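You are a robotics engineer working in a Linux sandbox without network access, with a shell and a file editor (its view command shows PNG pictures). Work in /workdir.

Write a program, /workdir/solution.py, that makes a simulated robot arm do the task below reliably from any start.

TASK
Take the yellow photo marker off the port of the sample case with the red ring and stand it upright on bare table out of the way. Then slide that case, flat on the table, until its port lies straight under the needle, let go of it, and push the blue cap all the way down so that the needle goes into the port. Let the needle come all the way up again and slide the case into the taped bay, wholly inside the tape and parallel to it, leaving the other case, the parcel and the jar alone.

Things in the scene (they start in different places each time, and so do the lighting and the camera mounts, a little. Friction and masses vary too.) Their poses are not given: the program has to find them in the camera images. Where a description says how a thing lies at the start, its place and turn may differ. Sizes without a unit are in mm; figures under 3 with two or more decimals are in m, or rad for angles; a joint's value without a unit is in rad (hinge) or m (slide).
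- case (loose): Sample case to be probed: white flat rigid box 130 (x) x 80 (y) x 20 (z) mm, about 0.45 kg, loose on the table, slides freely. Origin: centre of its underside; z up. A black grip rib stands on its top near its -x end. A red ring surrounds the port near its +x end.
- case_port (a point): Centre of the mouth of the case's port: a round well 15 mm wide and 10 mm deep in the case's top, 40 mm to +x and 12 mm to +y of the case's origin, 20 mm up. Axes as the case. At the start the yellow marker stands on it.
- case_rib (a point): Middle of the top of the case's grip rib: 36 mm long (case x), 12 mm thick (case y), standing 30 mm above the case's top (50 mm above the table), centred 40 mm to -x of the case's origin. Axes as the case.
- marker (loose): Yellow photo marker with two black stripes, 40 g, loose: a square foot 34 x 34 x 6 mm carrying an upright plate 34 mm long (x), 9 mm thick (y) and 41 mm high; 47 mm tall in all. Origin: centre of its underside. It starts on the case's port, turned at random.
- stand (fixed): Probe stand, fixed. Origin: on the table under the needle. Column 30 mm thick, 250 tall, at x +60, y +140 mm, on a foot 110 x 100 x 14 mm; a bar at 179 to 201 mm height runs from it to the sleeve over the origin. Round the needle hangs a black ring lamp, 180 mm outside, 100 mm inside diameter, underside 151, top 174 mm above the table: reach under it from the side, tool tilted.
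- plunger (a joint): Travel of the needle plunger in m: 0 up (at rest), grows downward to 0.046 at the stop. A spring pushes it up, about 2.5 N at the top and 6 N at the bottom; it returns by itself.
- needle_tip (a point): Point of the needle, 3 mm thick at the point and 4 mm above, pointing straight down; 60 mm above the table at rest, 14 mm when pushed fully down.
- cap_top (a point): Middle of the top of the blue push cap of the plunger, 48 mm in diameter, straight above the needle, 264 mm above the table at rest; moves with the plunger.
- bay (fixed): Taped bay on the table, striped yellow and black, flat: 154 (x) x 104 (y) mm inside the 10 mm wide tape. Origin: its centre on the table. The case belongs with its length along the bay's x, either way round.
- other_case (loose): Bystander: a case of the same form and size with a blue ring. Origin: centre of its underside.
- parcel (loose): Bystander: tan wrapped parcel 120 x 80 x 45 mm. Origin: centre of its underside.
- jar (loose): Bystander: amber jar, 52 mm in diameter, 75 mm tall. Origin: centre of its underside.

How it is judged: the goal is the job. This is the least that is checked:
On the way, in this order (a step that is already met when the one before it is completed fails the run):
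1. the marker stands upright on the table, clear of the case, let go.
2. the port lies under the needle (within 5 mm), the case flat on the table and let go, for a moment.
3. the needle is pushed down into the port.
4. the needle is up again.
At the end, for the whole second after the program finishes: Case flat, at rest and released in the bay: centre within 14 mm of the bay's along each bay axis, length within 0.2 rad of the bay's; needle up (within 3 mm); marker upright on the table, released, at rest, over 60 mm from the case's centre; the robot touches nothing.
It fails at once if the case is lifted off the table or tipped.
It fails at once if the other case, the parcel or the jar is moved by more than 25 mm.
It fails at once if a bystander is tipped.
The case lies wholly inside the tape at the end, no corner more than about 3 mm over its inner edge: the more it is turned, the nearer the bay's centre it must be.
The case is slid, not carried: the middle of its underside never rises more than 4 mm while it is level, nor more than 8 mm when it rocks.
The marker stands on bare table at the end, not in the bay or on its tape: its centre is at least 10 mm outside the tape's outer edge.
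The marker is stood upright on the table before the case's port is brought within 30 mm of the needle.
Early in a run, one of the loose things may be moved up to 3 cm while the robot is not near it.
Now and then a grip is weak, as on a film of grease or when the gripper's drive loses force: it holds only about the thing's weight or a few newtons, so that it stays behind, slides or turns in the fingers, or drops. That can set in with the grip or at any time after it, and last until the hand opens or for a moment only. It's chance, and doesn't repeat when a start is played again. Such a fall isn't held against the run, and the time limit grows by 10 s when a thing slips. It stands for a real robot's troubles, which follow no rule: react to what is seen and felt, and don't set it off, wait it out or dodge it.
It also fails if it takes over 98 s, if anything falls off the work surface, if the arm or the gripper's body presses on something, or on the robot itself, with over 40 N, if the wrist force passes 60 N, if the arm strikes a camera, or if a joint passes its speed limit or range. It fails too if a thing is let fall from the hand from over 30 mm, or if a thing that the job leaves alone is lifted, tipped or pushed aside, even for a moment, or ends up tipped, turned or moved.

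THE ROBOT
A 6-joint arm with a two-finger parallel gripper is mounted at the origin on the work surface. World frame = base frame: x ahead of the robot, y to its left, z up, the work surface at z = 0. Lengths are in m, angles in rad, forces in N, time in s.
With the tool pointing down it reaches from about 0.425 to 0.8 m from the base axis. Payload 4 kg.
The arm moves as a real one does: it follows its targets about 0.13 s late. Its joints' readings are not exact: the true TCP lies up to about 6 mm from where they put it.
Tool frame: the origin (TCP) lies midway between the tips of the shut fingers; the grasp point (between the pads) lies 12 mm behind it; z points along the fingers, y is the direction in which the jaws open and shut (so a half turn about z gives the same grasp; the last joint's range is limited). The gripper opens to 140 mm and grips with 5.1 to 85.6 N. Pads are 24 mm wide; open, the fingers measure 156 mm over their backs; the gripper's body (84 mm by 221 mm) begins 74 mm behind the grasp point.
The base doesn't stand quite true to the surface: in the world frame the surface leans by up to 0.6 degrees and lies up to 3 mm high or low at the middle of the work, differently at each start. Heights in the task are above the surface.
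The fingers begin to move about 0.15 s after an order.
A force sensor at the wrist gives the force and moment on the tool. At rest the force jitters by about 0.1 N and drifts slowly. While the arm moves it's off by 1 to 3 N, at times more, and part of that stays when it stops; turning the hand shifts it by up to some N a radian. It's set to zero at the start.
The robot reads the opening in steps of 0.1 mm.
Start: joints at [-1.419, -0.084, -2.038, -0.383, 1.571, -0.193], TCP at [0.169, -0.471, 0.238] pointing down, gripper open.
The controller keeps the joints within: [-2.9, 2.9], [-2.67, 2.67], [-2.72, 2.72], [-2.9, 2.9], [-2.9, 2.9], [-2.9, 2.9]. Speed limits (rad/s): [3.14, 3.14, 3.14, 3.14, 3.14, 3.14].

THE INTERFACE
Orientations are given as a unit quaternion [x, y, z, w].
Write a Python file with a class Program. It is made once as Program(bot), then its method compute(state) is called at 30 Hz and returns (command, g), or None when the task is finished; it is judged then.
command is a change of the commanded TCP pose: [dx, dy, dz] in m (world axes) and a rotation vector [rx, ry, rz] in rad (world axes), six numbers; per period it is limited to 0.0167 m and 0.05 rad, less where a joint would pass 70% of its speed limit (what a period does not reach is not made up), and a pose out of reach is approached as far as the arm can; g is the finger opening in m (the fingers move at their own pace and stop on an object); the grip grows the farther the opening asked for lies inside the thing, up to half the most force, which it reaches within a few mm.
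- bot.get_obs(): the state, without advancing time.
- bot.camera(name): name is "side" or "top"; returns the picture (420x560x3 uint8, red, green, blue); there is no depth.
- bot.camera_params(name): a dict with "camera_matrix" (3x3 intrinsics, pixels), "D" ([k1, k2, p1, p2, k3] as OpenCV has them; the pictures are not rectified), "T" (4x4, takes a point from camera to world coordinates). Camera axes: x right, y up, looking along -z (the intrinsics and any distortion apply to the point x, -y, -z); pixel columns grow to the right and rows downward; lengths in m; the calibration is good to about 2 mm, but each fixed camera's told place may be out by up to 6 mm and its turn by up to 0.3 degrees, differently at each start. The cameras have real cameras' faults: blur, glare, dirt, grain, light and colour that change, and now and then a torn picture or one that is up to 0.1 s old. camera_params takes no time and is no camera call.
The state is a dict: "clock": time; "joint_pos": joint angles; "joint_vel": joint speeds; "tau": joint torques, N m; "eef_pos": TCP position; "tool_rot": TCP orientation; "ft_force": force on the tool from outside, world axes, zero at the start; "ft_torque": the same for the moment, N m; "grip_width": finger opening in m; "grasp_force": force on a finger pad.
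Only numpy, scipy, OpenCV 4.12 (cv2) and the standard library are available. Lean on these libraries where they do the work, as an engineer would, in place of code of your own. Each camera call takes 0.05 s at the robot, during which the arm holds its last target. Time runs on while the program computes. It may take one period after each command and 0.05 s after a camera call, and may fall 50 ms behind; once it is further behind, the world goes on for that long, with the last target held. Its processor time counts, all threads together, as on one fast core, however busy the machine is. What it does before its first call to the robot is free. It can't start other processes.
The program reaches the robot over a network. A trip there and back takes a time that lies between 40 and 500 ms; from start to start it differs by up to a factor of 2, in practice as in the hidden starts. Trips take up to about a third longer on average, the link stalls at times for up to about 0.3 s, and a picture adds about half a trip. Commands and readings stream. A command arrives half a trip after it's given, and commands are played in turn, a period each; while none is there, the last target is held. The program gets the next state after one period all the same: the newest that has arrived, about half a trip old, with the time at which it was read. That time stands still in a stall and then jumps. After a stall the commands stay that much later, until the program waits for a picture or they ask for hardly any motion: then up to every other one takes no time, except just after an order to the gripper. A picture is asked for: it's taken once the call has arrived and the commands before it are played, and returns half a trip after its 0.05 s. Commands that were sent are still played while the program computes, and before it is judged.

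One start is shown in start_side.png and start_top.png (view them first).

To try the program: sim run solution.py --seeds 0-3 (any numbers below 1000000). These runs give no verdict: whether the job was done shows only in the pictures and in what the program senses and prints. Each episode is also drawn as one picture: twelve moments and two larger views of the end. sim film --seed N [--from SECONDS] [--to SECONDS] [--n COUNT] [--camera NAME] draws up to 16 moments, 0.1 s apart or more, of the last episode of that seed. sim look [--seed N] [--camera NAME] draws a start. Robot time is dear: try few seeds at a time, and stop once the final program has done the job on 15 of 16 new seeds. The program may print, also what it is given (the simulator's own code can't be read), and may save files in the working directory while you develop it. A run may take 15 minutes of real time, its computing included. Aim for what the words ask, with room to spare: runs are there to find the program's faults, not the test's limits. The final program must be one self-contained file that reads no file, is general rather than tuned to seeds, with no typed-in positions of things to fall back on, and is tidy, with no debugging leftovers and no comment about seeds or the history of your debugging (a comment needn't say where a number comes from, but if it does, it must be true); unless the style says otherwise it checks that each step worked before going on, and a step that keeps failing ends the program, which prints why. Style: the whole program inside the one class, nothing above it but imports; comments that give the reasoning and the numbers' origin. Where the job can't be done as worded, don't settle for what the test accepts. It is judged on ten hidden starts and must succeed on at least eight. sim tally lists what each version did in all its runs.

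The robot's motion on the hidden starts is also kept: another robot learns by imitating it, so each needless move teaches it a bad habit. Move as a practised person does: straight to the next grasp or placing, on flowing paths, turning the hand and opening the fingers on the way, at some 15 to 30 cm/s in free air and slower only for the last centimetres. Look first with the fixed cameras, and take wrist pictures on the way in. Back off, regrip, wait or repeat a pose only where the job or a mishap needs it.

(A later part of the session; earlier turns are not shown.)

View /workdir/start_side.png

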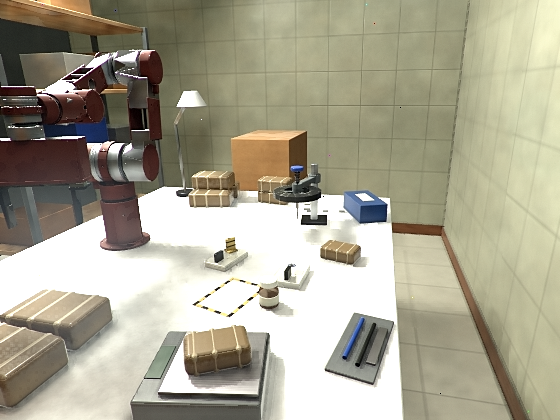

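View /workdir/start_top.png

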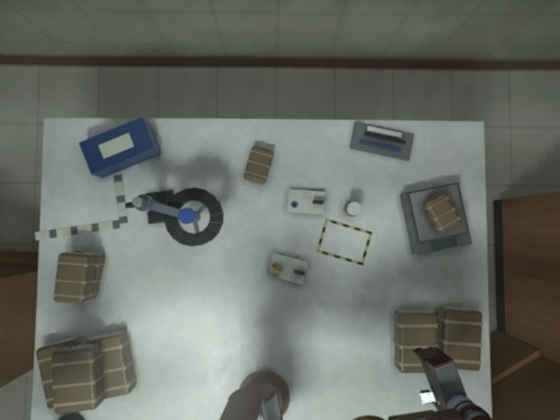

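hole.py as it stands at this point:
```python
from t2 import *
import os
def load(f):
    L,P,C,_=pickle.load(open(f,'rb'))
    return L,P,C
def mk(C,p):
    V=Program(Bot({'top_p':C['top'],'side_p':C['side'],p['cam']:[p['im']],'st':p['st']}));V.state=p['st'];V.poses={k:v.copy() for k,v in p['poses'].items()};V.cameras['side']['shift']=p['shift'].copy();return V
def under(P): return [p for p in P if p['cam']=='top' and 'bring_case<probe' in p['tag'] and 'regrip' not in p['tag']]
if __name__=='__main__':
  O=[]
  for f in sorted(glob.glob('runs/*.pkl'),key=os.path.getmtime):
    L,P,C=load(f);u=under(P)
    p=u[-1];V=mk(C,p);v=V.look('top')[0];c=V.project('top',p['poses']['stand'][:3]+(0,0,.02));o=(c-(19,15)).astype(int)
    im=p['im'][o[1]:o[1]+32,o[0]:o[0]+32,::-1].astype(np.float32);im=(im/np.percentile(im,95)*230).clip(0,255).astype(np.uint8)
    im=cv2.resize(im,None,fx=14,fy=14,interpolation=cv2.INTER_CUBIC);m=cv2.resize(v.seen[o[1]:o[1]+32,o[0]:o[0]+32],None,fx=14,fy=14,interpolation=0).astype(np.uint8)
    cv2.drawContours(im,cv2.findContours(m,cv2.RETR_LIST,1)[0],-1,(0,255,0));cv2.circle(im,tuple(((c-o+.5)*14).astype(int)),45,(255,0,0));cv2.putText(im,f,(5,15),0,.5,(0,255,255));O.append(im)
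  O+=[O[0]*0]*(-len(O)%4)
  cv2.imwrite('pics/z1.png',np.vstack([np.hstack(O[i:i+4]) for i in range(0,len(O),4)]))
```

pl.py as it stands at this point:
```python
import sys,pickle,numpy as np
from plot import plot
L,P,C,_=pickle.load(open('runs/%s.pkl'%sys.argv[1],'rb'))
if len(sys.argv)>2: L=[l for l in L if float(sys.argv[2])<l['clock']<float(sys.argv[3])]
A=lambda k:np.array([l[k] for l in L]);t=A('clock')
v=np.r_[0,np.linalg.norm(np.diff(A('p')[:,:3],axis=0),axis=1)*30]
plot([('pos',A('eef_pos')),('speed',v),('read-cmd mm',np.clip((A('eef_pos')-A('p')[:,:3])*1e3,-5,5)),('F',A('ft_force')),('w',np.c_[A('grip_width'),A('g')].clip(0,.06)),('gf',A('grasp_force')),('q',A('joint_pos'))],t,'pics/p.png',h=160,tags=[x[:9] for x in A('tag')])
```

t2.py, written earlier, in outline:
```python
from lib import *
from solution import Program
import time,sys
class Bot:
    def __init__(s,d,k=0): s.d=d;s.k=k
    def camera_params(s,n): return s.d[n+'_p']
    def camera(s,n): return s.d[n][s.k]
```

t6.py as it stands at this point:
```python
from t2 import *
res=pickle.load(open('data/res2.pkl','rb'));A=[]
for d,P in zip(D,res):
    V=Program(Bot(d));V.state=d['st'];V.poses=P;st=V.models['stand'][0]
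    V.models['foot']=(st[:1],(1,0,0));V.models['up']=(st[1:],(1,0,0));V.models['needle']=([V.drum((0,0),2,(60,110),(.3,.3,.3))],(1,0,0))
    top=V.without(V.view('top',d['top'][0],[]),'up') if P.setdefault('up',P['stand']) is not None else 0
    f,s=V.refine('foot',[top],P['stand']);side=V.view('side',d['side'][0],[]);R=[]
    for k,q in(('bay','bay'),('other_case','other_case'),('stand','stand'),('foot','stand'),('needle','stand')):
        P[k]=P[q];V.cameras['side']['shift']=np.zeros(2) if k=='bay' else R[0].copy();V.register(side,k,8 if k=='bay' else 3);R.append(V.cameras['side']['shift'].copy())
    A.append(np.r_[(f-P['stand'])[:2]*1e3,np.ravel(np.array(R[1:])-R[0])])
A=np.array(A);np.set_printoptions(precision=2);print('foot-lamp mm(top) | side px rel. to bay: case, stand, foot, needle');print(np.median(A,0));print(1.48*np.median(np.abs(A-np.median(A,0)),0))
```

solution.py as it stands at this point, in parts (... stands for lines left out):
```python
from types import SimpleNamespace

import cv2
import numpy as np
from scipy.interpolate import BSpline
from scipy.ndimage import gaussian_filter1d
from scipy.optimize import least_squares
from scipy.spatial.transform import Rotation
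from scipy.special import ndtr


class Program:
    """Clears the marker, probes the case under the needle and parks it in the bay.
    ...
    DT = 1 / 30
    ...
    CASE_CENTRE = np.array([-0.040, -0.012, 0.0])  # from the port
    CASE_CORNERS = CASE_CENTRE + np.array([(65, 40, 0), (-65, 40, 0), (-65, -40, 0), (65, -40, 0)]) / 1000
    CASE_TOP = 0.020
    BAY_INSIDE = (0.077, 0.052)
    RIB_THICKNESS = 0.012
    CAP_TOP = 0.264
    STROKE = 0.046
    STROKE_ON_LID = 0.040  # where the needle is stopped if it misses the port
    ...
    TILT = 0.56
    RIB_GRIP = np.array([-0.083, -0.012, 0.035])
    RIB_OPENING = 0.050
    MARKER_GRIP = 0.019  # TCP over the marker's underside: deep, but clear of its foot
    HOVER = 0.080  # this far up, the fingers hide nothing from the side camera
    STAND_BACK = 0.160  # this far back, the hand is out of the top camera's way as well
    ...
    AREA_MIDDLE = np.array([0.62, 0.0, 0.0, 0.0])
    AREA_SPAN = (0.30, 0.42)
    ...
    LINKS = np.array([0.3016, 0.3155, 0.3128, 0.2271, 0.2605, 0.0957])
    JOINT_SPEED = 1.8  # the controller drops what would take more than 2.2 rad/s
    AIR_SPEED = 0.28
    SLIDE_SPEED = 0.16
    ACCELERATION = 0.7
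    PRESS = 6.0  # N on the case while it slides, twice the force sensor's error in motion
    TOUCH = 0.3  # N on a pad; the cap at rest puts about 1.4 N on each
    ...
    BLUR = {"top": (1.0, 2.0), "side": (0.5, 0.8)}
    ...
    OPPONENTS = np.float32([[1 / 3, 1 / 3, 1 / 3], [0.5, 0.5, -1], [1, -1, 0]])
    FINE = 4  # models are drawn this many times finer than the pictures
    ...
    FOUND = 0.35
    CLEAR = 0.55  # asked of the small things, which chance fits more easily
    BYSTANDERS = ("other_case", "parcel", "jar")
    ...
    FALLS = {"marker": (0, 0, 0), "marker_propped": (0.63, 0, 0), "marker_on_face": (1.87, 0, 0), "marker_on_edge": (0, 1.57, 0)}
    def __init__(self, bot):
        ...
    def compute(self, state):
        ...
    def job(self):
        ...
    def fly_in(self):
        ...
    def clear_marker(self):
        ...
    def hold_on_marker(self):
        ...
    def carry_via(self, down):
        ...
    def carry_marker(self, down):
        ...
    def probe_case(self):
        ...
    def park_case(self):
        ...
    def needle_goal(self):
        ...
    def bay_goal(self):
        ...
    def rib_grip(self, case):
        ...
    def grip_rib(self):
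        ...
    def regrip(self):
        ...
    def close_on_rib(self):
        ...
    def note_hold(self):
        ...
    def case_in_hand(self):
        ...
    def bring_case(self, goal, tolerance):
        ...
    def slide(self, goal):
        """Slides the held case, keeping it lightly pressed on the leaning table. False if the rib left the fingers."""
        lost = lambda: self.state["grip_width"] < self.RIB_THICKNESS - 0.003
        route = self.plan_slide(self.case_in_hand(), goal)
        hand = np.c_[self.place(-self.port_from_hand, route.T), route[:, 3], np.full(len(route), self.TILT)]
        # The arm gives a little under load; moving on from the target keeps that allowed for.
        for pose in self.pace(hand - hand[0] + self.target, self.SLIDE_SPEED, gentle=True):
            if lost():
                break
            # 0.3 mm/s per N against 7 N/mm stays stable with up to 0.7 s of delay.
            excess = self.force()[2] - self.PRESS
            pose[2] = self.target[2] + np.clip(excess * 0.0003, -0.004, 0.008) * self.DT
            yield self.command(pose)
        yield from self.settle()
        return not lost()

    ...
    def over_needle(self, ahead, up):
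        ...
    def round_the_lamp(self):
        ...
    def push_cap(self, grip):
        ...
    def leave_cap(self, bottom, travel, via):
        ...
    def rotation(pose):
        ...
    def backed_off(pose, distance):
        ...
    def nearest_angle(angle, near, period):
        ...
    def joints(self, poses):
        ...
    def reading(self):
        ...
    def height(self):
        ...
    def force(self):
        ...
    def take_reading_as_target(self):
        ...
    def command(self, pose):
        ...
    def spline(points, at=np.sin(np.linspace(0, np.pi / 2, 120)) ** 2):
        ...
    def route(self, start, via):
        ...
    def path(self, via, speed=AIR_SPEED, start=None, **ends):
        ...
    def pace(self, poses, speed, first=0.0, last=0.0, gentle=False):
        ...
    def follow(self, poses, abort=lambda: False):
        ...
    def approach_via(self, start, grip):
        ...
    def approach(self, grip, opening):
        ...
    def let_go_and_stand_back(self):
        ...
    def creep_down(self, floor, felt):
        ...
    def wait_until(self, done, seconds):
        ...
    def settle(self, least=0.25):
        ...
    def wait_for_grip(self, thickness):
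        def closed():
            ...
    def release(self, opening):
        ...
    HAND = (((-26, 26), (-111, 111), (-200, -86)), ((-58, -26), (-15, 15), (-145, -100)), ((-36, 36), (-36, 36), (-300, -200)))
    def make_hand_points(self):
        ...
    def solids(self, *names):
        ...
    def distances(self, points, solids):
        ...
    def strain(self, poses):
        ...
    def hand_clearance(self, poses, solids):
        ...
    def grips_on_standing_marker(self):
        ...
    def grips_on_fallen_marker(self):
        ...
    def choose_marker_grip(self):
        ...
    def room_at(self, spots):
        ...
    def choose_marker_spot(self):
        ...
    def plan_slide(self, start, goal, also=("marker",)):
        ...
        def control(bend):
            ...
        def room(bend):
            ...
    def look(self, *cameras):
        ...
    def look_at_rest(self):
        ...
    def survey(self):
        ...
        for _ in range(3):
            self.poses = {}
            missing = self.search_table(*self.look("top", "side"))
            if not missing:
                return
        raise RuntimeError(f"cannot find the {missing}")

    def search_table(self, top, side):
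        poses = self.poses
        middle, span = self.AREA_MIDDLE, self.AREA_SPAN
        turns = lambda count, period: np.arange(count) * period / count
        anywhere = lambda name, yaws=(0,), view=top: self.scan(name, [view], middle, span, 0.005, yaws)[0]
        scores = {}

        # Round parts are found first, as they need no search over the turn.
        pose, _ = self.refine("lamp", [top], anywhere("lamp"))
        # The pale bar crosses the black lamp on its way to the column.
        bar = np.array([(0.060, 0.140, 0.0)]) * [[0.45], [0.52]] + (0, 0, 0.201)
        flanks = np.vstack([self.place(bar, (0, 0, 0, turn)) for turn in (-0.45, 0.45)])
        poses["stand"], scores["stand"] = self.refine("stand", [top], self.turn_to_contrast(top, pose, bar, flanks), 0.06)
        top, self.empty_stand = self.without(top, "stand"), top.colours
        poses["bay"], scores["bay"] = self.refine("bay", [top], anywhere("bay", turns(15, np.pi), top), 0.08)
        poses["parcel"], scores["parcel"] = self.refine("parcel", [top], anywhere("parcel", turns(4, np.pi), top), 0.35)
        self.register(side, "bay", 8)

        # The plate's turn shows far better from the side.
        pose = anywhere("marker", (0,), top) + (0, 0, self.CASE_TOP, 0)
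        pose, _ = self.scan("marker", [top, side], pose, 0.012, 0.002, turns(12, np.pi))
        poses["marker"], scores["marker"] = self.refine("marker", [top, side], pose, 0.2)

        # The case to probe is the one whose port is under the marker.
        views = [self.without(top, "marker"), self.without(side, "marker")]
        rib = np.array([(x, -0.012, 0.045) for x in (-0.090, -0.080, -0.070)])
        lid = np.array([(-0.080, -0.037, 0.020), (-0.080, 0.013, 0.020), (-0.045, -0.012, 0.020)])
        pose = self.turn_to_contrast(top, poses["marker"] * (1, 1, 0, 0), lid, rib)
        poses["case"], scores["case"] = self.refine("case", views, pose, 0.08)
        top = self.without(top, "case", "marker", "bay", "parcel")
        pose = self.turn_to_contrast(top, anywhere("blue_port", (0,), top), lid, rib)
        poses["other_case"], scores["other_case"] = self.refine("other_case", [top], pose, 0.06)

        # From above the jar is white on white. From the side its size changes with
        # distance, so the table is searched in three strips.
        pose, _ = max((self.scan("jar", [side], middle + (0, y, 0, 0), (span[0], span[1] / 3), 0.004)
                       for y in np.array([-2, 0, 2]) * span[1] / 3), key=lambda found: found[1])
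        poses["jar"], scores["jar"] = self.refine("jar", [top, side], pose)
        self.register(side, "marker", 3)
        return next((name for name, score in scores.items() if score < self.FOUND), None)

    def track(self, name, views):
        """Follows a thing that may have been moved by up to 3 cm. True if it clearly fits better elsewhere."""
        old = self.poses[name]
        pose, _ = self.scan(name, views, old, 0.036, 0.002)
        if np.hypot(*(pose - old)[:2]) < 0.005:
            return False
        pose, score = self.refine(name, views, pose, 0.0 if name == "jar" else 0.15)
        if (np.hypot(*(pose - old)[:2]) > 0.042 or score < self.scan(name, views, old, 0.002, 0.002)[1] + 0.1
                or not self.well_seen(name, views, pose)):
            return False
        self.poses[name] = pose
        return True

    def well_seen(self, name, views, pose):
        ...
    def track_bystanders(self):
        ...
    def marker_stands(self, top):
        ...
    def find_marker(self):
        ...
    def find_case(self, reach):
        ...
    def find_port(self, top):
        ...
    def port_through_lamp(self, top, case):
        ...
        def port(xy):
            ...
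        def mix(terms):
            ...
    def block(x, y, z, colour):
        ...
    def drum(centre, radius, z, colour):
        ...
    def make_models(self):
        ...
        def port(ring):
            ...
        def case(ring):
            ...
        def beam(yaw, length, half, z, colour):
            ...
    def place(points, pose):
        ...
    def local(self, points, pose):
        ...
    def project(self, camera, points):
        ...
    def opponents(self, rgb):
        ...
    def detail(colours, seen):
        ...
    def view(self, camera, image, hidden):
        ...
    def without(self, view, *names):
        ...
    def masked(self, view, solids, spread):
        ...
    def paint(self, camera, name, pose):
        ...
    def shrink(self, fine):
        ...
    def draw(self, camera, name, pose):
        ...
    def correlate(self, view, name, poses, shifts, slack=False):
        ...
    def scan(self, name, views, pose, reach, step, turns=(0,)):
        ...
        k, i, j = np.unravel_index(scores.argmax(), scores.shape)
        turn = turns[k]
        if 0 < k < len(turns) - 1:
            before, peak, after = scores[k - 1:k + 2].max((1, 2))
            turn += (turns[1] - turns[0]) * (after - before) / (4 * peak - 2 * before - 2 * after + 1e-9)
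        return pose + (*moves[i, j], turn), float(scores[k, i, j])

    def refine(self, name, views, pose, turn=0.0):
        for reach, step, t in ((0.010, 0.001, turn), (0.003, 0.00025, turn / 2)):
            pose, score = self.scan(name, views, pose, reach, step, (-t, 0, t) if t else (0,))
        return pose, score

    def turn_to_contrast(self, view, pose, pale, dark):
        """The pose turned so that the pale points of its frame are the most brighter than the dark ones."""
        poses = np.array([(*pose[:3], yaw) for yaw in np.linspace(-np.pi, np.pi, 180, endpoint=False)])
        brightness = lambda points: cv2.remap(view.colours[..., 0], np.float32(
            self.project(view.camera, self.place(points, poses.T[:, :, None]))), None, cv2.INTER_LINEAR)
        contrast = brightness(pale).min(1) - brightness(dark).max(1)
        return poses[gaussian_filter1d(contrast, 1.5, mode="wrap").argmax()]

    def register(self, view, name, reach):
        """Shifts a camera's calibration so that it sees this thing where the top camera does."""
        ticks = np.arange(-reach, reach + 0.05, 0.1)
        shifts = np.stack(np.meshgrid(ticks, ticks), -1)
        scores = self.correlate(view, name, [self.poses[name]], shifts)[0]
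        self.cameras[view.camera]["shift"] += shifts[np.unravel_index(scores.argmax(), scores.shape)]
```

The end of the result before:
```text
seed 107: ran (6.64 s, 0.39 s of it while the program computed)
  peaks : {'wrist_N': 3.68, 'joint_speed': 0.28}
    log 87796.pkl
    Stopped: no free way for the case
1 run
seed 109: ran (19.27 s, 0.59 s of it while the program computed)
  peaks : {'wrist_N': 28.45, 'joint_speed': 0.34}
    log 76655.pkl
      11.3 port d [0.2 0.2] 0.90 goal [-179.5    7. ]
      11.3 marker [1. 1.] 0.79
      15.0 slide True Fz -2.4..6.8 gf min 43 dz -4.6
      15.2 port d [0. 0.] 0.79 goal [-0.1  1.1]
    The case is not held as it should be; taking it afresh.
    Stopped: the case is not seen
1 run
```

```bash
cd /workdir && cat > dbg.py <<'EOF'
from hole import *
np.set_printoptions(precision=3)
L,P,C=load('runs/87796.pkl');V=mk(C,P[1]);V.cameras['side']['shift']*=0;V.bot.d.update({p['cam']:[p['im']] for p in P[:2]});r=V.refine
def rr(n,v,p,t=0):
    x=r(n,v,p,t);print(n,x[0],'%.2f'%x[1],['%.2f'%V.scan(n,[w],x[0],.004,.002)[1] for w in v]);return x
V.refine=rr;V.survey();print(len(P),P[-1]['poses'])
O=[]
for p in P[:2]:
    im=p['im'][:,:,::-1].copy()
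    for k in V.poses:
        for v,_ in V.models[k][0][-3:]:
            cv2.polylines(im,[cv2.convexHull((V.project(p['cam'],V.place(v,V.poses[k]))*16).astype(np.int32))],True,(0,0,255),1,8,4)
    O.append(cv2.resize(im[120:360,130:430],None,fx=3,fy=3))
L,P,C=load('runs/76655.pkl');u=under(P)[0];V=mk(C,u);top=V.look('top')[0]
pose=V.poses['case'];print(pose,V.poses['stand'])
for i in range(2): pose,e=V.port_through_lamp(top,pose);print(pose,e)
c=V.project('top',V.poses['stand'][:3]+(0,0,.02)).astype(int);R=[]
for p in(P[0],u,[p for p in P if p['cam']=='top'][-1]):
    im=p['im'][c[1]-25:c[1]+25,c[0]-30:c[0]+45,::-1].astype(np.float32);im=(im/np.percentile(im,95)*230).clip(0,255).astype(np.uint8);im=cv2.resize(im,None,fx=8,fy=8,interpolation=cv2.INTER_CUBIC)
    cv2.circle(im,tuple(((V.project('top',V.poses['stand'][:3]+(0,0,.02))-c+(30.5,25.5))*8).astype(int)),28,(255,0,0));R.append(im)
cv2.imwrite('pics/z1.png',np.vstack([np.hstack(O),np.hstack(R)]))
EOF
python3 dbg.py; python3 pl.py 76655 10 19
```

View /workdir/pics/z1.png

```text
lamp [0.587 0.165 0.    0.   ] 0.75 ['0.75']
stand [ 0.587  0.165  0.    -0.015] 0.85 ['0.84']
bay [ 0.501 -0.305  0.     1.659] 0.73 ['0.72']
parcel [ 0.507 -0.343  0.     0.098] 0.38 ['0.38']
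marker [ 0.461 -0.068  0.02   1.602] 0.73 ['0.76', '0.70']
case [ 0.463 -0.068  0.     2.004] 0.77 ['0.70', '0.84']
other_case [ 0.639 -0.079  0.     1.678] 0.77 ['0.76']
jar [ 0.717 -0.347  0.     0.   ] 0.72 ['0.73', '0.70']
4 {'stand': array([ 0.587,  0.165,  0.   , -0.015]), 'bay': array([ 0.501, -0.305,  0.   ,  1.659]), 'parcel': array([ 0.507, -0.343,  0.   ,  0.098]), 'marker': array([ 0.461, -0.068,  0.02 ,  1.602]), 'case': array([ 0.463, -0.068,  0.   ,  2.004]), 'other_case': array([ 0.639, -0.079,  0.   ,  1.678]), 'jar': array([ 0.717, -0.347,  0.   ,  0.   ])}
[0.55  0.28  0.    1.497] [ 0.55   0.279  0.    -2.598]
Traceback (most recent call last):
  File "/workdir/dbg.py", line 16, in <module>
    for i in range(2): pose,e=V.port_through_lamp(top,pose);print(pose,e)
                              ~~~~~~~~~~~~~~~~~~~^^^^^^^^^^
  File "/workdir/solution.py", line 881, in port_through_lamp
    now, empty = (np.exp(colours[y, x, 0]) for colours in (top.colours, self.empty_stand))
    ^^^^^^^^^^
  File "/workdir/solution.py", line 881, in <genexpr>
    now, empty = (np.exp(colours[y, x, 0]) for colours in (top.colours, self.empty_stand))
                         ~~~~~~~^^^^^^^^^
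TypeError: 'NoneType' object is not subscriptable
```

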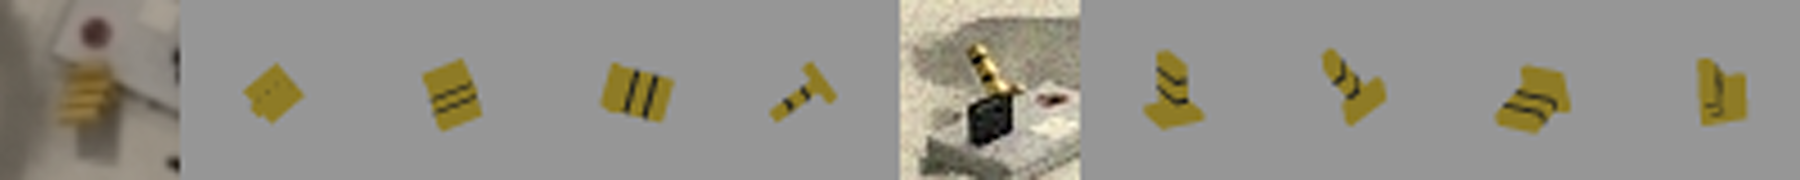

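```bash
cd /workdir && sed -i "s/^pose=V.poses\['case'\];/V.empty_stand=V.opponents(P[0]['im']);pose=V.poses['case'];/" dbg.py && python3 dbg.py | tail -3
```

View /workdir/pics/z1.png

View /workdir/pics/p.png

```text
[0.55  0.28  0.    1.497] [ 0.55   0.279  0.    -2.598]
[0.553 0.275 0.    1.497] 0.01963049492634994
[0.547 0.281 0.    1.497] 0.0
```

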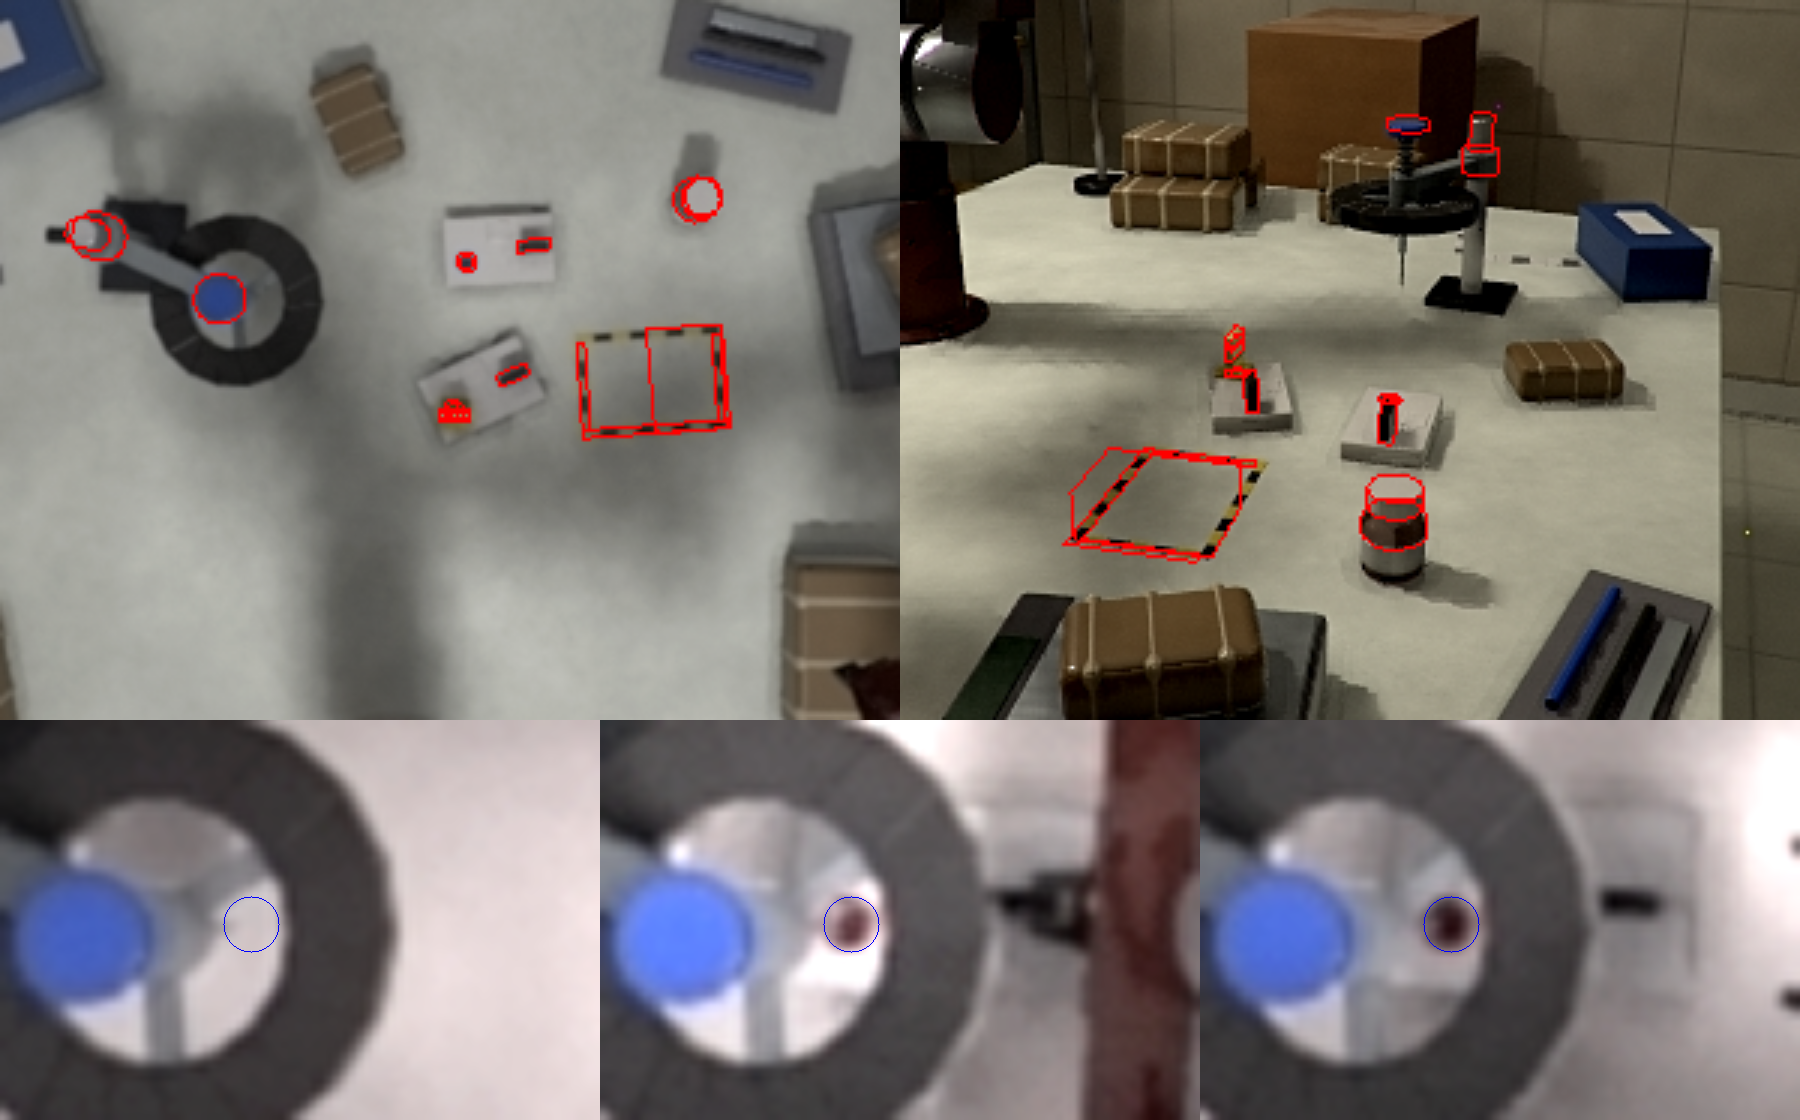

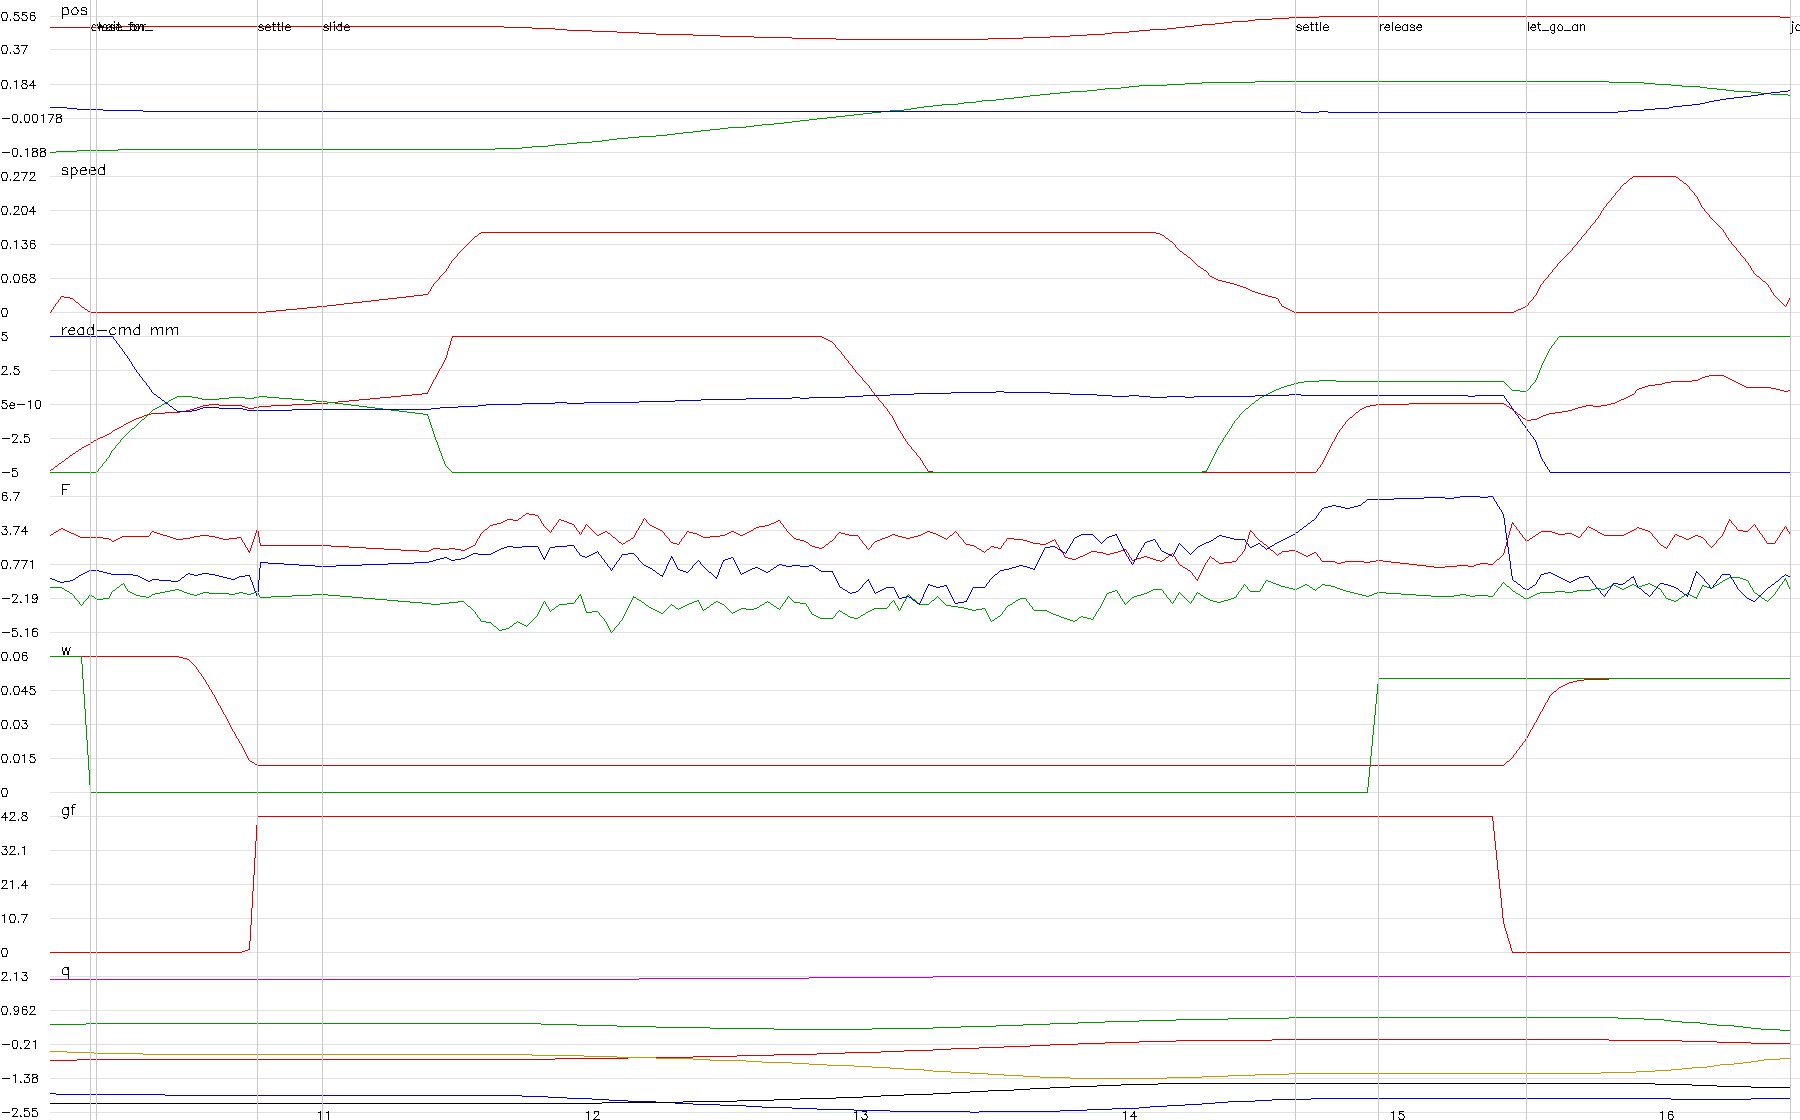

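```bash
cd /workdir && cat grab.py lib.py | head -50; ls data | head -50
```

```text
import numpy as np, cv2, pickle, time, os
class Program:
    def __init__(s, bot):
        s.bot=bot
    def compute(s, st):
        b=s.bot
        d={'st':st}
        for n in ('top','side'):
            d[n+'_p']=b.camera_params(n)
            d[n]=[]
        for i in range(3):
            for n in ('top','side'):
                d[n].append(b.camera(n))

        k=len(os.listdir('/workdir/data'))
        pickle.dump(d,open('/workdir/data/g_%d.pkl'%(time.time()*1000),'wb'))
        print(d["top_p"]["T"][:3,3],d["side_p"]["T"][:3,3],st["clock"],b.get_obs()["clock"])
        return None
import pickle,glob,cv2,numpy as np
F=sorted(glob.glob('/workdir/data/g_*.pkl'))
D=[pickle.load(open(f,'rb')) for f in F]
def proj(p,P):
    T=p['T'];K=p['camera_matrix'];k1,k2,p1,p2,k3=p['D']
    c=(P-T[:3,3])@T[:3,:3]
    x=-c[...,0]/c[...,2];y=c[...,1]/c[...,2];r=x*x+y*y
    f=1+r*(k1+r*(k2+r*k3))
    return np.stack([K[0,0]*(x*f+2*p1*x*y+p2*(r+2*x*x))+K[0,2],K[1,1]*(y*f+p1*(r+2*y*y)+2*p2*x*y)+K[1,2]],-1)
def ortho(im,p,z,res=.002,xr=(.9,.3),yr=(.42,-.42)):
    X,Y=np.meshgrid(np.arange(xr[0],xr[1],-res),np.arange(yr[0],yr[1],-res),indexing='ij')
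    uv=proj(p,np.stack([X,Y,X*0+z],-1)).astype(np.float32)
    return cv2.remap(im,uv,None,cv2.INTER_CUBIC)
ex.pkl
g_1799216240333.pkl
g_1799216274004.pkl
g_1799216274810.pkl
g_1799216275664.pkl
g_1799216276229.pkl
g_1799216293915.pkl
g_1799216296756.pkl
g_1799216297116.pkl
g_1799216298235.pkl
g_1799216312593.pkl
g_1799216314299.pkl
g_1799216315990.pkl
g_1799217068947.pkl
g_1799217068957.pkl
g_1799217069186.pkl
g_1799217070226.pkl
g_1799217082457.pkl
g_1799217082494.pkl
g_1799217083944.pkl
g_1799217084377.pkl
g_1799217095439.pkl
g_1799217096354.pkl
g_1799217097422.pkl
g_1799217097894.pkl
g_1799217108213.pkl
g_1799217111922.pkl
g_1799217112165.pkl
g_1799217112474.pkl
g_1799217121328.pkl
g_1799217125687.pkl
g_1799217125729.pkl
g_1799217126235.pkl
g_1799217136250.pkl
g_1799217138650.pkl
g_1799217139037.pkl
g_1799217139166.pkl
res.pkl
res2.pkl
```

```bash
cd /workdir && sed -i 's/range(3)/range(2)/' grab.py && sim run grab.py --seeds 100-109 | grep -c ran; sim run grab.py --seeds 200-229 | grep -c ran; ls data/g_* | wc -l
cat > t14.py <<'EOF'
from t2 import *
import solution
np.set_printoptions(precision=2)
# margin of each table-wide search: best score vs best more than 6 cm away
def margins(V):
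    o={};sc=V.scan;co=V.correlate
    def scan(name,views,pose,reach,step,turns=(0,)):
        got=[]
        def c(*a,**k): r=co(*a,**k);got.append(r);return r
        V.correlate=c;r=sc(name,views,pose,reach,step,turns);V.correlate=co;S=np.mean(got,0)
        if np.max(reach)>.1:
            m=S.max(0);i,j=np.unravel_index(m.argmax(),m.shape);I,J=np.indices(m.shape);far=np.hypot(I-i,J-j)*step>.06
            o.setdefault(name,[]).append((m.max(),m[far].max()))
        elif len(turns)>20:
            m=S.max((1,2));k=m.argmax();far=np.abs((np.array(turns)-turns[k]+np.pi)%(2*np.pi)-np.pi)>.4
            o[name+'-yaw']=[(m.max(),m[far].max())]
        return r
    V.scan=scan;return o
R={};T=[];Ps=[]
for n,d in enumerate(D):
  for k in(0,1):
    V=Program(Bot(d,k));V.state=d['st'];o=margins(V);t=time.process_time()
    try: V.survey()
    except RuntimeError as e: print(n,k,e)
    T.append(time.process_time()-t);Ps.append(V.poses)
    for name,v in o.items():
        v=sorted(v)[::-1];R.setdefault(name,[]).append((v[0][0],max([v[0][1]]+[x[0] for x in v[1:] if x[0]<v[0][0]-.04]),n))
    vs=V.look('top','side')
    for name in V.poses:
        R.setdefault('final '+name,[]).append((V.scan(name,vs[:1] if name!='stand' else [V.view('top',d['top'][k],[])],V.poses[name],.004,.002)[1],V.scan(name,vs[1:],V.poses[name],.006,.002)[1],n))
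for name,v in R.items():
    v=np.array(v)
    if name.startswith('final'): print('%-17s top'%name,' '.join('%.2f(%d)'%(a,n) for a,b,n in v[np.argsort(v[:,0])[:4]]),'side',' '.join('%.2f(%d)'%(b,n) for a,b,n in v[np.argsort(v[:,1])[:6]]),'med',np.median(v[:,:2],0))
    else: print('%-17s med'%name,np.median(v[:,:2],0),'worst',' '.join('%.2f/%.2f(%d)'%tuple(x) for x in v[np.argsort(v[:,0]-v[:,1])[:6]]))
print('time',np.mean(T))
for name in Ps[0]:
    a=np.array([p[name] for p in Ps]);per=np.pi if name in('bay','parcel','marker') else 2*np.pi
    dd=a[::2]-a[1::2];dd[:,3]=(dd[:,3]+per/2)%per-per/2;a[:,3]=(a[:,3]+(np.pi if per>4 else 0))%per-(np.pi if per>4 else 0)
    print(name,a.min(0),a.max(0),'repeat',np.abs(dd).max(0)*[1e3,1e3,1,1])
pickle.dump(Ps[::2],open('data/res2.pkl','wb'))
EOF
python3 t14.py
```

```text
10
30
76
44 1 cannot find the parcel
lamp              med [0.75 0.27] worst 0.49/0.30(69) 0.50/0.30(69) 0.46/0.24(66) 0.46/0.24(66) 0.62/0.36(9) 0.61/0.35(9)
bay               med [0.62 0.39] worst 0.48/0.43(23) 0.48/0.43(23) 0.45/0.38(29) 0.46/0.38(29) 0.52/0.44(33) 0.52/0.44(33)
parcel            med [0.53 0.34] worst 0.30/0.29(44) 0.30/0.29(44) 0.36/0.36(51) 0.36/0.35(51) 0.34/0.34(60) 0.35/0.34(60)
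marker            med [0.8  0.45] worst 0.61/0.50(2) 0.62/0.47(2) 0.64/0.47(24) 0.64/0.47(24) 0.68/0.46(60) 0.68/0.45(60)
blue_port         med [0.9  0.64] worst 0.87/0.83(29) 0.87/0.82(29) 0.90/0.82(26) 0.90/0.82(26) 0.88/0.78(60) 0.88/0.78(60)
jar               med [0.69 0.4 ] worst 0.48/0.42(53) 0.48/0.39(53) 0.55/0.45(16) 0.57/0.47(27) 0.57/0.46(16) 0.57/0.45(27)
final stand       top 0.51(69) 0.53(66) 0.53(66) 0.55(69) side 0.16(69) 0.17(45) 0.24(47) 0.24(47) 0.25(66) 0.25(66) med [0.83 0.5 ]
final bay         top 0.55(25) 0.55(25) 0.60(10) 0.60(10) side 0.46(51) 0.46(51) 0.47(14) 0.49(14) 0.49(25) 0.49(44) med [0.72 0.57]
final parcel      top 0.30(44) 0.38(43) 0.39(43) 0.41(51) side 0.04(44) 0.10(51) 0.11(51) 0.12(43) 0.12(43) 0.26(30) med [0.69 0.48]
final marker      top 0.66(2) 0.68(2) 0.69(24) 0.69(24) side 0.43(33) 0.43(33) 0.52(47) 0.53(47) 0.56(10) 0.59(10) med [0.82 0.67]
final case        top 0.44(53) 0.45(53) 0.46(24) 0.47(24) side 0.48(38) 0.49(38) 0.49(53) 0.49(53) 0.50(41) 0.51(6) med [0.56 0.64]
final other_case  top 0.68(57) 0.68(57) 0.68(25) 0.69(25) side 0.56(16) 0.57(16) 0.61(53) 0.61(53) 0.64(28) 0.65(28) med [0.8  0.77]
final jar         top 0.60(0) 0.60(0) 0.66(70) 0.67(70) side 0.51(16) 0.52(16) 0.52(53) 0.53(53) 0.58(21) 0.59(21) med [0.78 0.72]
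time 0.8995506947368417
stand [ 0.53  0.15  0.   -2.6 ] [0.67 0.3  0.   0.54] repeat [1.5  0.5  0.   2.51]
bay [ 0.5  -0.3   0.    1.19] [ 0.69 -0.1   0.    1.67] repeat [0.5  0.5  0.   0.02]
parcel [ 0.51 -0.34  0.    0.  ] [0.84 0.12 0.   3.12] repeat [273.5  168.25   0.     1.2 ]
marker [ 0.42 -0.12  0.02  0.43] [0.58 0.06 0.02 2.42] repeat [2.75 2.   0.   0.11]
case [ 0.42 -0.12  0.    1.02] [0.58 0.07 0.   2.  ] repeat [5.   2.5  0.   0.08]
other_case [ 0.47 -0.29  0.    0.89] [ 0.73 -0.04  0.    1.94] repeat [1.75 0.75 0.   0.03]
jar [ 0.63 -0.4   0.    0.  ] [ 0.75 -0.28  0.    0.  ] repeat [1.75 1.25 0.   0.  ]
```

```bash
cd /workdir && cp solution.py old/sol_before_survey.py && cp data/res2.pkl data/res_old.pkl && cat > ed.py <<'EOF'
s=open('solution.py').read()
def rep(a,b,n=1):
    global s
    assert s.count(a)==n,(s.count(a),a)
    s=s.replace(a,b)
a=s.index('    def search_table('); b=s.index('    def track(')
s=s[:a]+'''    def search_table(self, top, side):
        """Returns the name of a thing that was not found, if any. What is found is masked for the later searches."""
        poses, scores = self.poses, {}
        turns = lambda count, period: np.arange(count) * period / count

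        def turned(name, views, pose, count):
            """The full fit of a thing of which only the place of a round part is known."""
            pose, _ = self.scan(name, views[:1], pose, 0.004, 0.004, turns(count, 2 * np.pi))
            return self.refine(name, views, pose, 2 * np.pi / count)

        poses["stand"], scores["stand"] = self.locate("lamp", [top], lambda pose: turned("stand", [top], pose, 30))
        poses["stand"], scores["stand"] = self.refine("stand", [top], poses["stand"], 0.06)
        top, self.empty_stand = self.without(top, "stand"), top.colours
        poses["bay"], scores["bay"] = self.locate("bay", [top], lambda pose: self.refine("bay", [top], pose, 0.08), turns(15, np.pi))
        self.register(side, "bay", 8)
        views = [self.without(view, "bay") for view in (top, side)]

        # The plate's turn shows far better from the side.
        plate = lambda pose: self.scan("marker", views, pose + (0, 0, self.CASE_TOP, 0), 0.016, 0.002, turns(12, np.pi))
        poses["marker"], scores["marker"] = self.refine("marker", views, self.locate("marker", views, plate)[0], 0.2)
        self.register(views[1], "marker", 3)

        # The case to probe is the one whose port is under the marker.
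        views = [self.without(view, "marker") for view in views]
        poses["case"], scores["case"] = turned("case", views, poses["marker"] * (1, 1, 0, 0), 48)
        views = [self.without(view, "case") for view in views]
        poses["other_case"], scores["other_case"] = self.locate("blue_port", views, lambda pose: turned("other_case", views, pose, 40))
        poses["parcel"], scores["parcel"] = self.locate("parcel", views, lambda pose: self.refine("parcel", views, pose, 0.2), turns(8, np.pi))
        # From above the jar is white on white, so it is first sought from the side.
        poses["jar"], scores["jar"] = self.locate("jar", views[::-1], lambda pose: self.refine("jar", views, pose))
        return next((name for name, score in scores.items() if score < self.FOUND), None)

    def locate(self, name, views, fit, turns=(0,)):
        """Searches all the table coarsely and fits the likeliest places, in one view after the other until the fit is good."""
        best = None, -1
        for view in views:
            # From the side a thing's size changes with distance, so the table is searched in three strips.
            strips = (-2, 0, 2) if view.camera == "side" else (0,)
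            reach = self.AREA_SPAN[0], self.AREA_SPAN[1] / len(strips)
            places = [place for k in strips
                      for place in islice(self.peaks(name, [view], self.AREA_MIDDLE + (0, k * reach[1], 0, 0), reach, 0.005, turns), 3)]
            places.sort(key=lambda place: -place[1])
            # The coarse grid can cost the true place about 0.15 of its score.
            best = max([best] + [fit(pose) for pose, score in places[:3] if score > places[0][1] - 0.15], key=lambda found: found[1])
            if best[1] > (self.FOUND + self.CLEAR) / 2:
                break
        return best

'''+s[b:]
a=s.index('    def scan('); b=s.index('    def refine(')
s=s[:a]+'''    def peaks(self, name, views, pose, reach, step, turns=(0,)):
        """The best poses on a grid round the given one, at least 4 cm apart, with their scores; the best first.

        The first view sets the place; a second gets a pixel of slack, as the cameras disagree by that much.
        """
        ticks = [np.arange(-round(r / step), round(r / step) + 1) * step for r in np.broadcast_to(reach, 2)]
        moves = np.stack(np.meshgrid(*ticks, [0]), -1)[:, :, 0]
        middle = self.place(np.vstack([points for points, _ in self.models[name][0]]).mean(0), pose)
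        poses = [pose + (0, 0, 0, turn) for turn in turns]
        shifts = lambda view: self.project(view.camera, middle + moves) - self.project(view.camera, middle)
        scores = np.mean([self.correlate(view, name, poses, shifts(view), k > 0) for k, view in enumerate(views)], 0)
        while True:
            k, i, j = np.unravel_index(scores.argmax(), scores.shape)
            near = np.linalg.norm(moves - moves[i, j], axis=2) < 0.04
            turn = turns[k]
            if 0 < k < len(turns) - 1:
                before, peak, after = scores[k - 1:k + 2, near].max(1)
                turn += (turns[1] - turns[0]) * (after - before) / (4 * peak - 2 * before - 2 * after + 1e-9)
            yield pose + (*moves[i, j], turn), float(scores[k, i, j])
            scores[:, near] = -1

    def scan(self, *search):
        return next(self.peaks(*search))

'''+s[b:]
a=s.index('    def turn_to_contrast('); b=s.index('    def register(')
s=s[:a]+s[b:]
rep("from scipy.ndimage import gaussian_filter1d\n","")
rep("from types import","from itertools import islice\nfrom types import")
rep('''            excess = self.force()[2] - self.PRESS
            pose[2] = self.target[2] + np.clip(excess * 0.0003, -0.004, 0.008) * self.DT
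''','''            # A pull means that the table falls away under the case, which is followed faster.
            climb = np.interp(self.force()[2], (-4, 0, self.PRESS, 32), (-0.006, -0.002, 0, 0.008))
            pose[2] = self.target[2] + climb * self.DT
''')
rep("# 0.3 mm/s per N against 7 N/mm","# About 0.3 mm/s per N against 7 N/mm")
rep('''            pose, _ = self.scan(name, views[:1], pose, 0.004, 0.004, turns(count, 2 * np.pi))
            return self.refine(name, views, pose, 2 * np.pi / count)
''','''            pose, _ = self.scan(name, views[:1], pose, 0.006, 0.003, turns(count, 2 * np.pi) - np.pi)
            return self.refine(name, views, pose, np.pi / count)
''')
rep('''        poses["stand"], scores["stand"] = self.refine("stand", [top], poses["stand"], 0.06)
''','')
open('solution.py','w').write(s)
EOF
python3 ed.py
cat > t15.py <<'EOF'
from t2 import *
np.set_printoptions(precision=2)
old=pickle.load(open('data/res_old.pkl','rb'));R={};T=[];Ps=[]
for n,d in enumerate(D):
  for k in(0,1):
    V=Program(Bot(d,k));V.state=d['st'];sc=V.scan;co=V.correlate;lo=V.locate
    def scan(name,views,pose,reach,step,turns=(0,)):
        got=[]
        def c(*a,**k): r=co(*a,**k);got.append(r);return r
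        V.correlate=c;r=sc(name,views,pose,reach,step,turns);V.correlate=co;S=np.mean(got,0)
        if len(turns)>20 and (name=='case' or r[1]>.45):
            m=S.max((1,2));k=m.argmax();far=np.abs((np.array(turns)-turns[k]+np.pi)%(2*np.pi)-np.pi)>.45
            R.setdefault(name+'-yaw',[]).append((m.max(),m[far].max(),n))
        return r
    def locate(name,views,fit,*a):
        f=[]
        def g(p): r=fit(p);f.append(r);return r
        b=lo(name,views,g,*a);R.setdefault(name,[]).append((b[1],max([0]+[s for p,s in f if np.hypot(*(p-b[0])[:2])>.02]),n));return b
    V.scan=scan;V.locate=locate;t=time.process_time()
    try: V.survey()
    except RuntimeError as e: print(n,k,e)
    T.append(time.process_time()-t);Ps.append(V.poses);V.scan=sc
    vs=V.look('top','side')
    for name in V.poses:
        R.setdefault('final '+name,[]).append((V.scan(name,vs[:1] if name!='stand' else [V.view('top',d['top'][k],[])],V.poses[name],.004,.002)[1],V.scan(name,vs[1:],V.poses[name],.006,.002)[1],n))
for name,v in R.items():
    v=np.array(v)
    if name.startswith('final'): print('%-17s top'%name,' '.join('%.2f(%d)'%(a,n) for a,b,n in v[np.argsort(v[:,0])[:4]]),'side',' '.join('%.2f(%d)'%(b,n) for a,b,n in v[np.argsort(v[:,1])[:6]]),'med',np.median(v[:,:2],0))
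    else: print('%-17s med'%name,np.median(v[:,:2],0),'min %.2f'%v[:,0].min(),'worst',' '.join('%.2f/%.2f(%d)'%tuple(x) for x in v[np.argsort(v[:,0]-v[:,1])[:6]]))
print('time',np.mean(T),np.max(T))
for name in Ps[0]:
    a=np.array([p[name] for p in Ps]);per=np.pi if name in('bay','parcel','marker') else 2*np.pi
    w=lambda dd:np.c_[dd[:,:2]*1e3,(dd[:,3]+per/2)%per-per/2]
    dd=w(a[::2]-a[1::2]);do=w(a[::2]-np.array([p[name] for p in old]));a[:,3]=(a[:,3]+(np.pi if per>4 else 0))%per-(np.pi if per>4 else 0)
    print(name,a.min(0),a.max(0),'repeat',np.abs(dd).max(0),'vs old 90%',np.percentile(np.abs(do),90,0),'changed',np.where((np.abs(do)>(5,5,.2)).any(1))[0])
pickle.dump(Ps[::2],open('data/res2.pkl','wb'))
EOF
python3 t15.py
```

```text
stand-yaw         med [0.75 0.62] min 0.50 worst 0.61/0.61(0) 0.61/0.61(0) 0.63/0.63(44) 0.63/0.62(44) 0.64/0.63(64) 0.64/0.63(64)
lamp              med [0.83 0.  ] min 0.53 worst 0.53/0.00(66) 0.53/0.00(66) 0.55/0.00(69) 0.55/0.00(69) 0.62/0.00(0) 0.62/0.00(0)
bay               med [0.72 0.  ] min 0.55 worst 0.55/0.46(25) 0.55/0.46(25) 0.69/0.55(74) 0.68/0.46(33) 0.68/0.45(33) 0.67/0.43(29)
marker            med [0.74 0.  ] min 0.61 worst 0.69/0.35(2) 0.70/0.34(2) 0.61/0.00(33) 0.61/0.00(33) 0.68/0.00(47) 0.69/0.00(10)
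case-yaw          med [0.72 0.18] min 0.42 worst 0.42/0.27(25) 0.43/0.26(25) 0.62/0.26(75) 0.65/0.28(53) 0.63/0.26(75) 0.64/0.25(7)
other_case-yaw    med [0.75 0.5 ] min 0.63 worst 0.71/0.71(18) 0.71/0.71(18) 0.72/0.71(18) 0.72/0.71(18) 0.68/0.66(39) 0.68/0.66(39)
blue_port         med [0.78 0.  ] min 0.44 worst 0.44/0.29(18) 0.44/0.28(18) 0.73/0.41(25) 0.72/0.39(60) 0.72/0.38(60) 0.79/0.45(20)
parcel            med [0.58 0.  ] min 0.42 worst 0.42/0.28(0) 0.42/0.28(0) 0.56/0.37(51) 0.56/0.36(51) 0.43/0.21(33) 0.43/0.21(33)
jar               med [0.76 0.  ] min 0.63 worst 0.65/0.49(16) 0.66/0.48(16) 0.65/0.29(24) 0.65/0.23(53) 0.67/0.23(47) 0.66/0.22(53)
final stand       top 0.52(66) 0.52(66) 0.55(69) 0.55(69) side 0.24(47) 0.24(47) 0.25(66) 0.25(0) 0.25(0) 0.25(66) med [0.83 0.51]
final bay         top 0.55(25) 0.55(25) 0.60(10) 0.60(10) side 0.46(51) 0.46(51) 0.47(14) 0.49(14) 0.49(25) 0.49(44) med [0.72 0.57]
final marker      top 0.66(2) 0.68(2) 0.69(24) 0.69(24) side 0.43(33) 0.43(33) 0.52(47) 0.53(47) 0.56(10) 0.59(10) med [0.82 0.67]
final case        top 0.46(53) 0.46(2) 0.46(31) 0.46(55) side 0.48(38) 0.48(38) 0.48(53) 0.49(53) 0.51(47) 0.51(41) med [0.56 0.64]
final other_case  top 0.44(18) 0.44(18) 0.68(57) 0.68(57) side 0.10(18) 0.10(18) 0.56(16) 0.56(16) 0.63(53) 0.63(53) med [0.8  0.77]
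final parcel      top 0.46(0) 0.46(0) 0.53(33) 0.54(33) side 0.30(69) 0.32(69) 0.32(66) 0.32(30) 0.32(66) 0.33(33) med [0.7  0.49]
final jar         top 0.60(0) 0.60(0) 0.66(75) 0.67(70) side 0.51(16) 0.52(53) 0.53(16) 0.53(53) 0.58(21) 0.60(21) med [0.78 0.72]
time 1.8506211775394747 3.0088444510000016
stand [ 0.53  0.15  0.   -0.4 ] [0.67 0.3  0.   1.77] repeat [0.5  0.5  0.02] vs old 90% [0.75 0.75 0.02] changed [ 0 45]
bay [ 0.5  -0.3   0.    1.18] [ 0.69 -0.11  0.    1.67] repeat [0.25 0.75 0.  ] vs old 90% [0.25 0.25 0.01] changed []
marker [ 0.42 -0.12  0.02  0.43] [0.58 0.06 0.02 2.43] repeat [2.5 2.  0.1] vs old 90% [0.25 0.   0.01] changed []
case [ 0.42 -0.12  0.    1.03] [0.58 0.06 0.   1.98] repeat [4.   2.5  0.06] vs old 90% [2.75 1.75 0.04] changed []
other_case [ 0.47 -0.3   0.   -0.4 ] [ 0.73 -0.04  0.    1.94] repeat [2.25 2.   0.03] vs old 90% [1.75 1.5  0.03] changed [18]
parcel [0.75 0.01 0.   0.02] [0.84 0.12 0.   3.14] repeat [1.25 1.25 0.06] vs old 90% [1.25 1.25 0.06] changed [43 51]
jar [ 0.63 -0.4   0.    0.  ] [ 0.75 -0.28  0.    0.  ] repeat [1.5  1.25 0.  ] vs old 90% [1.38 1.12 0.  ] changed []
```

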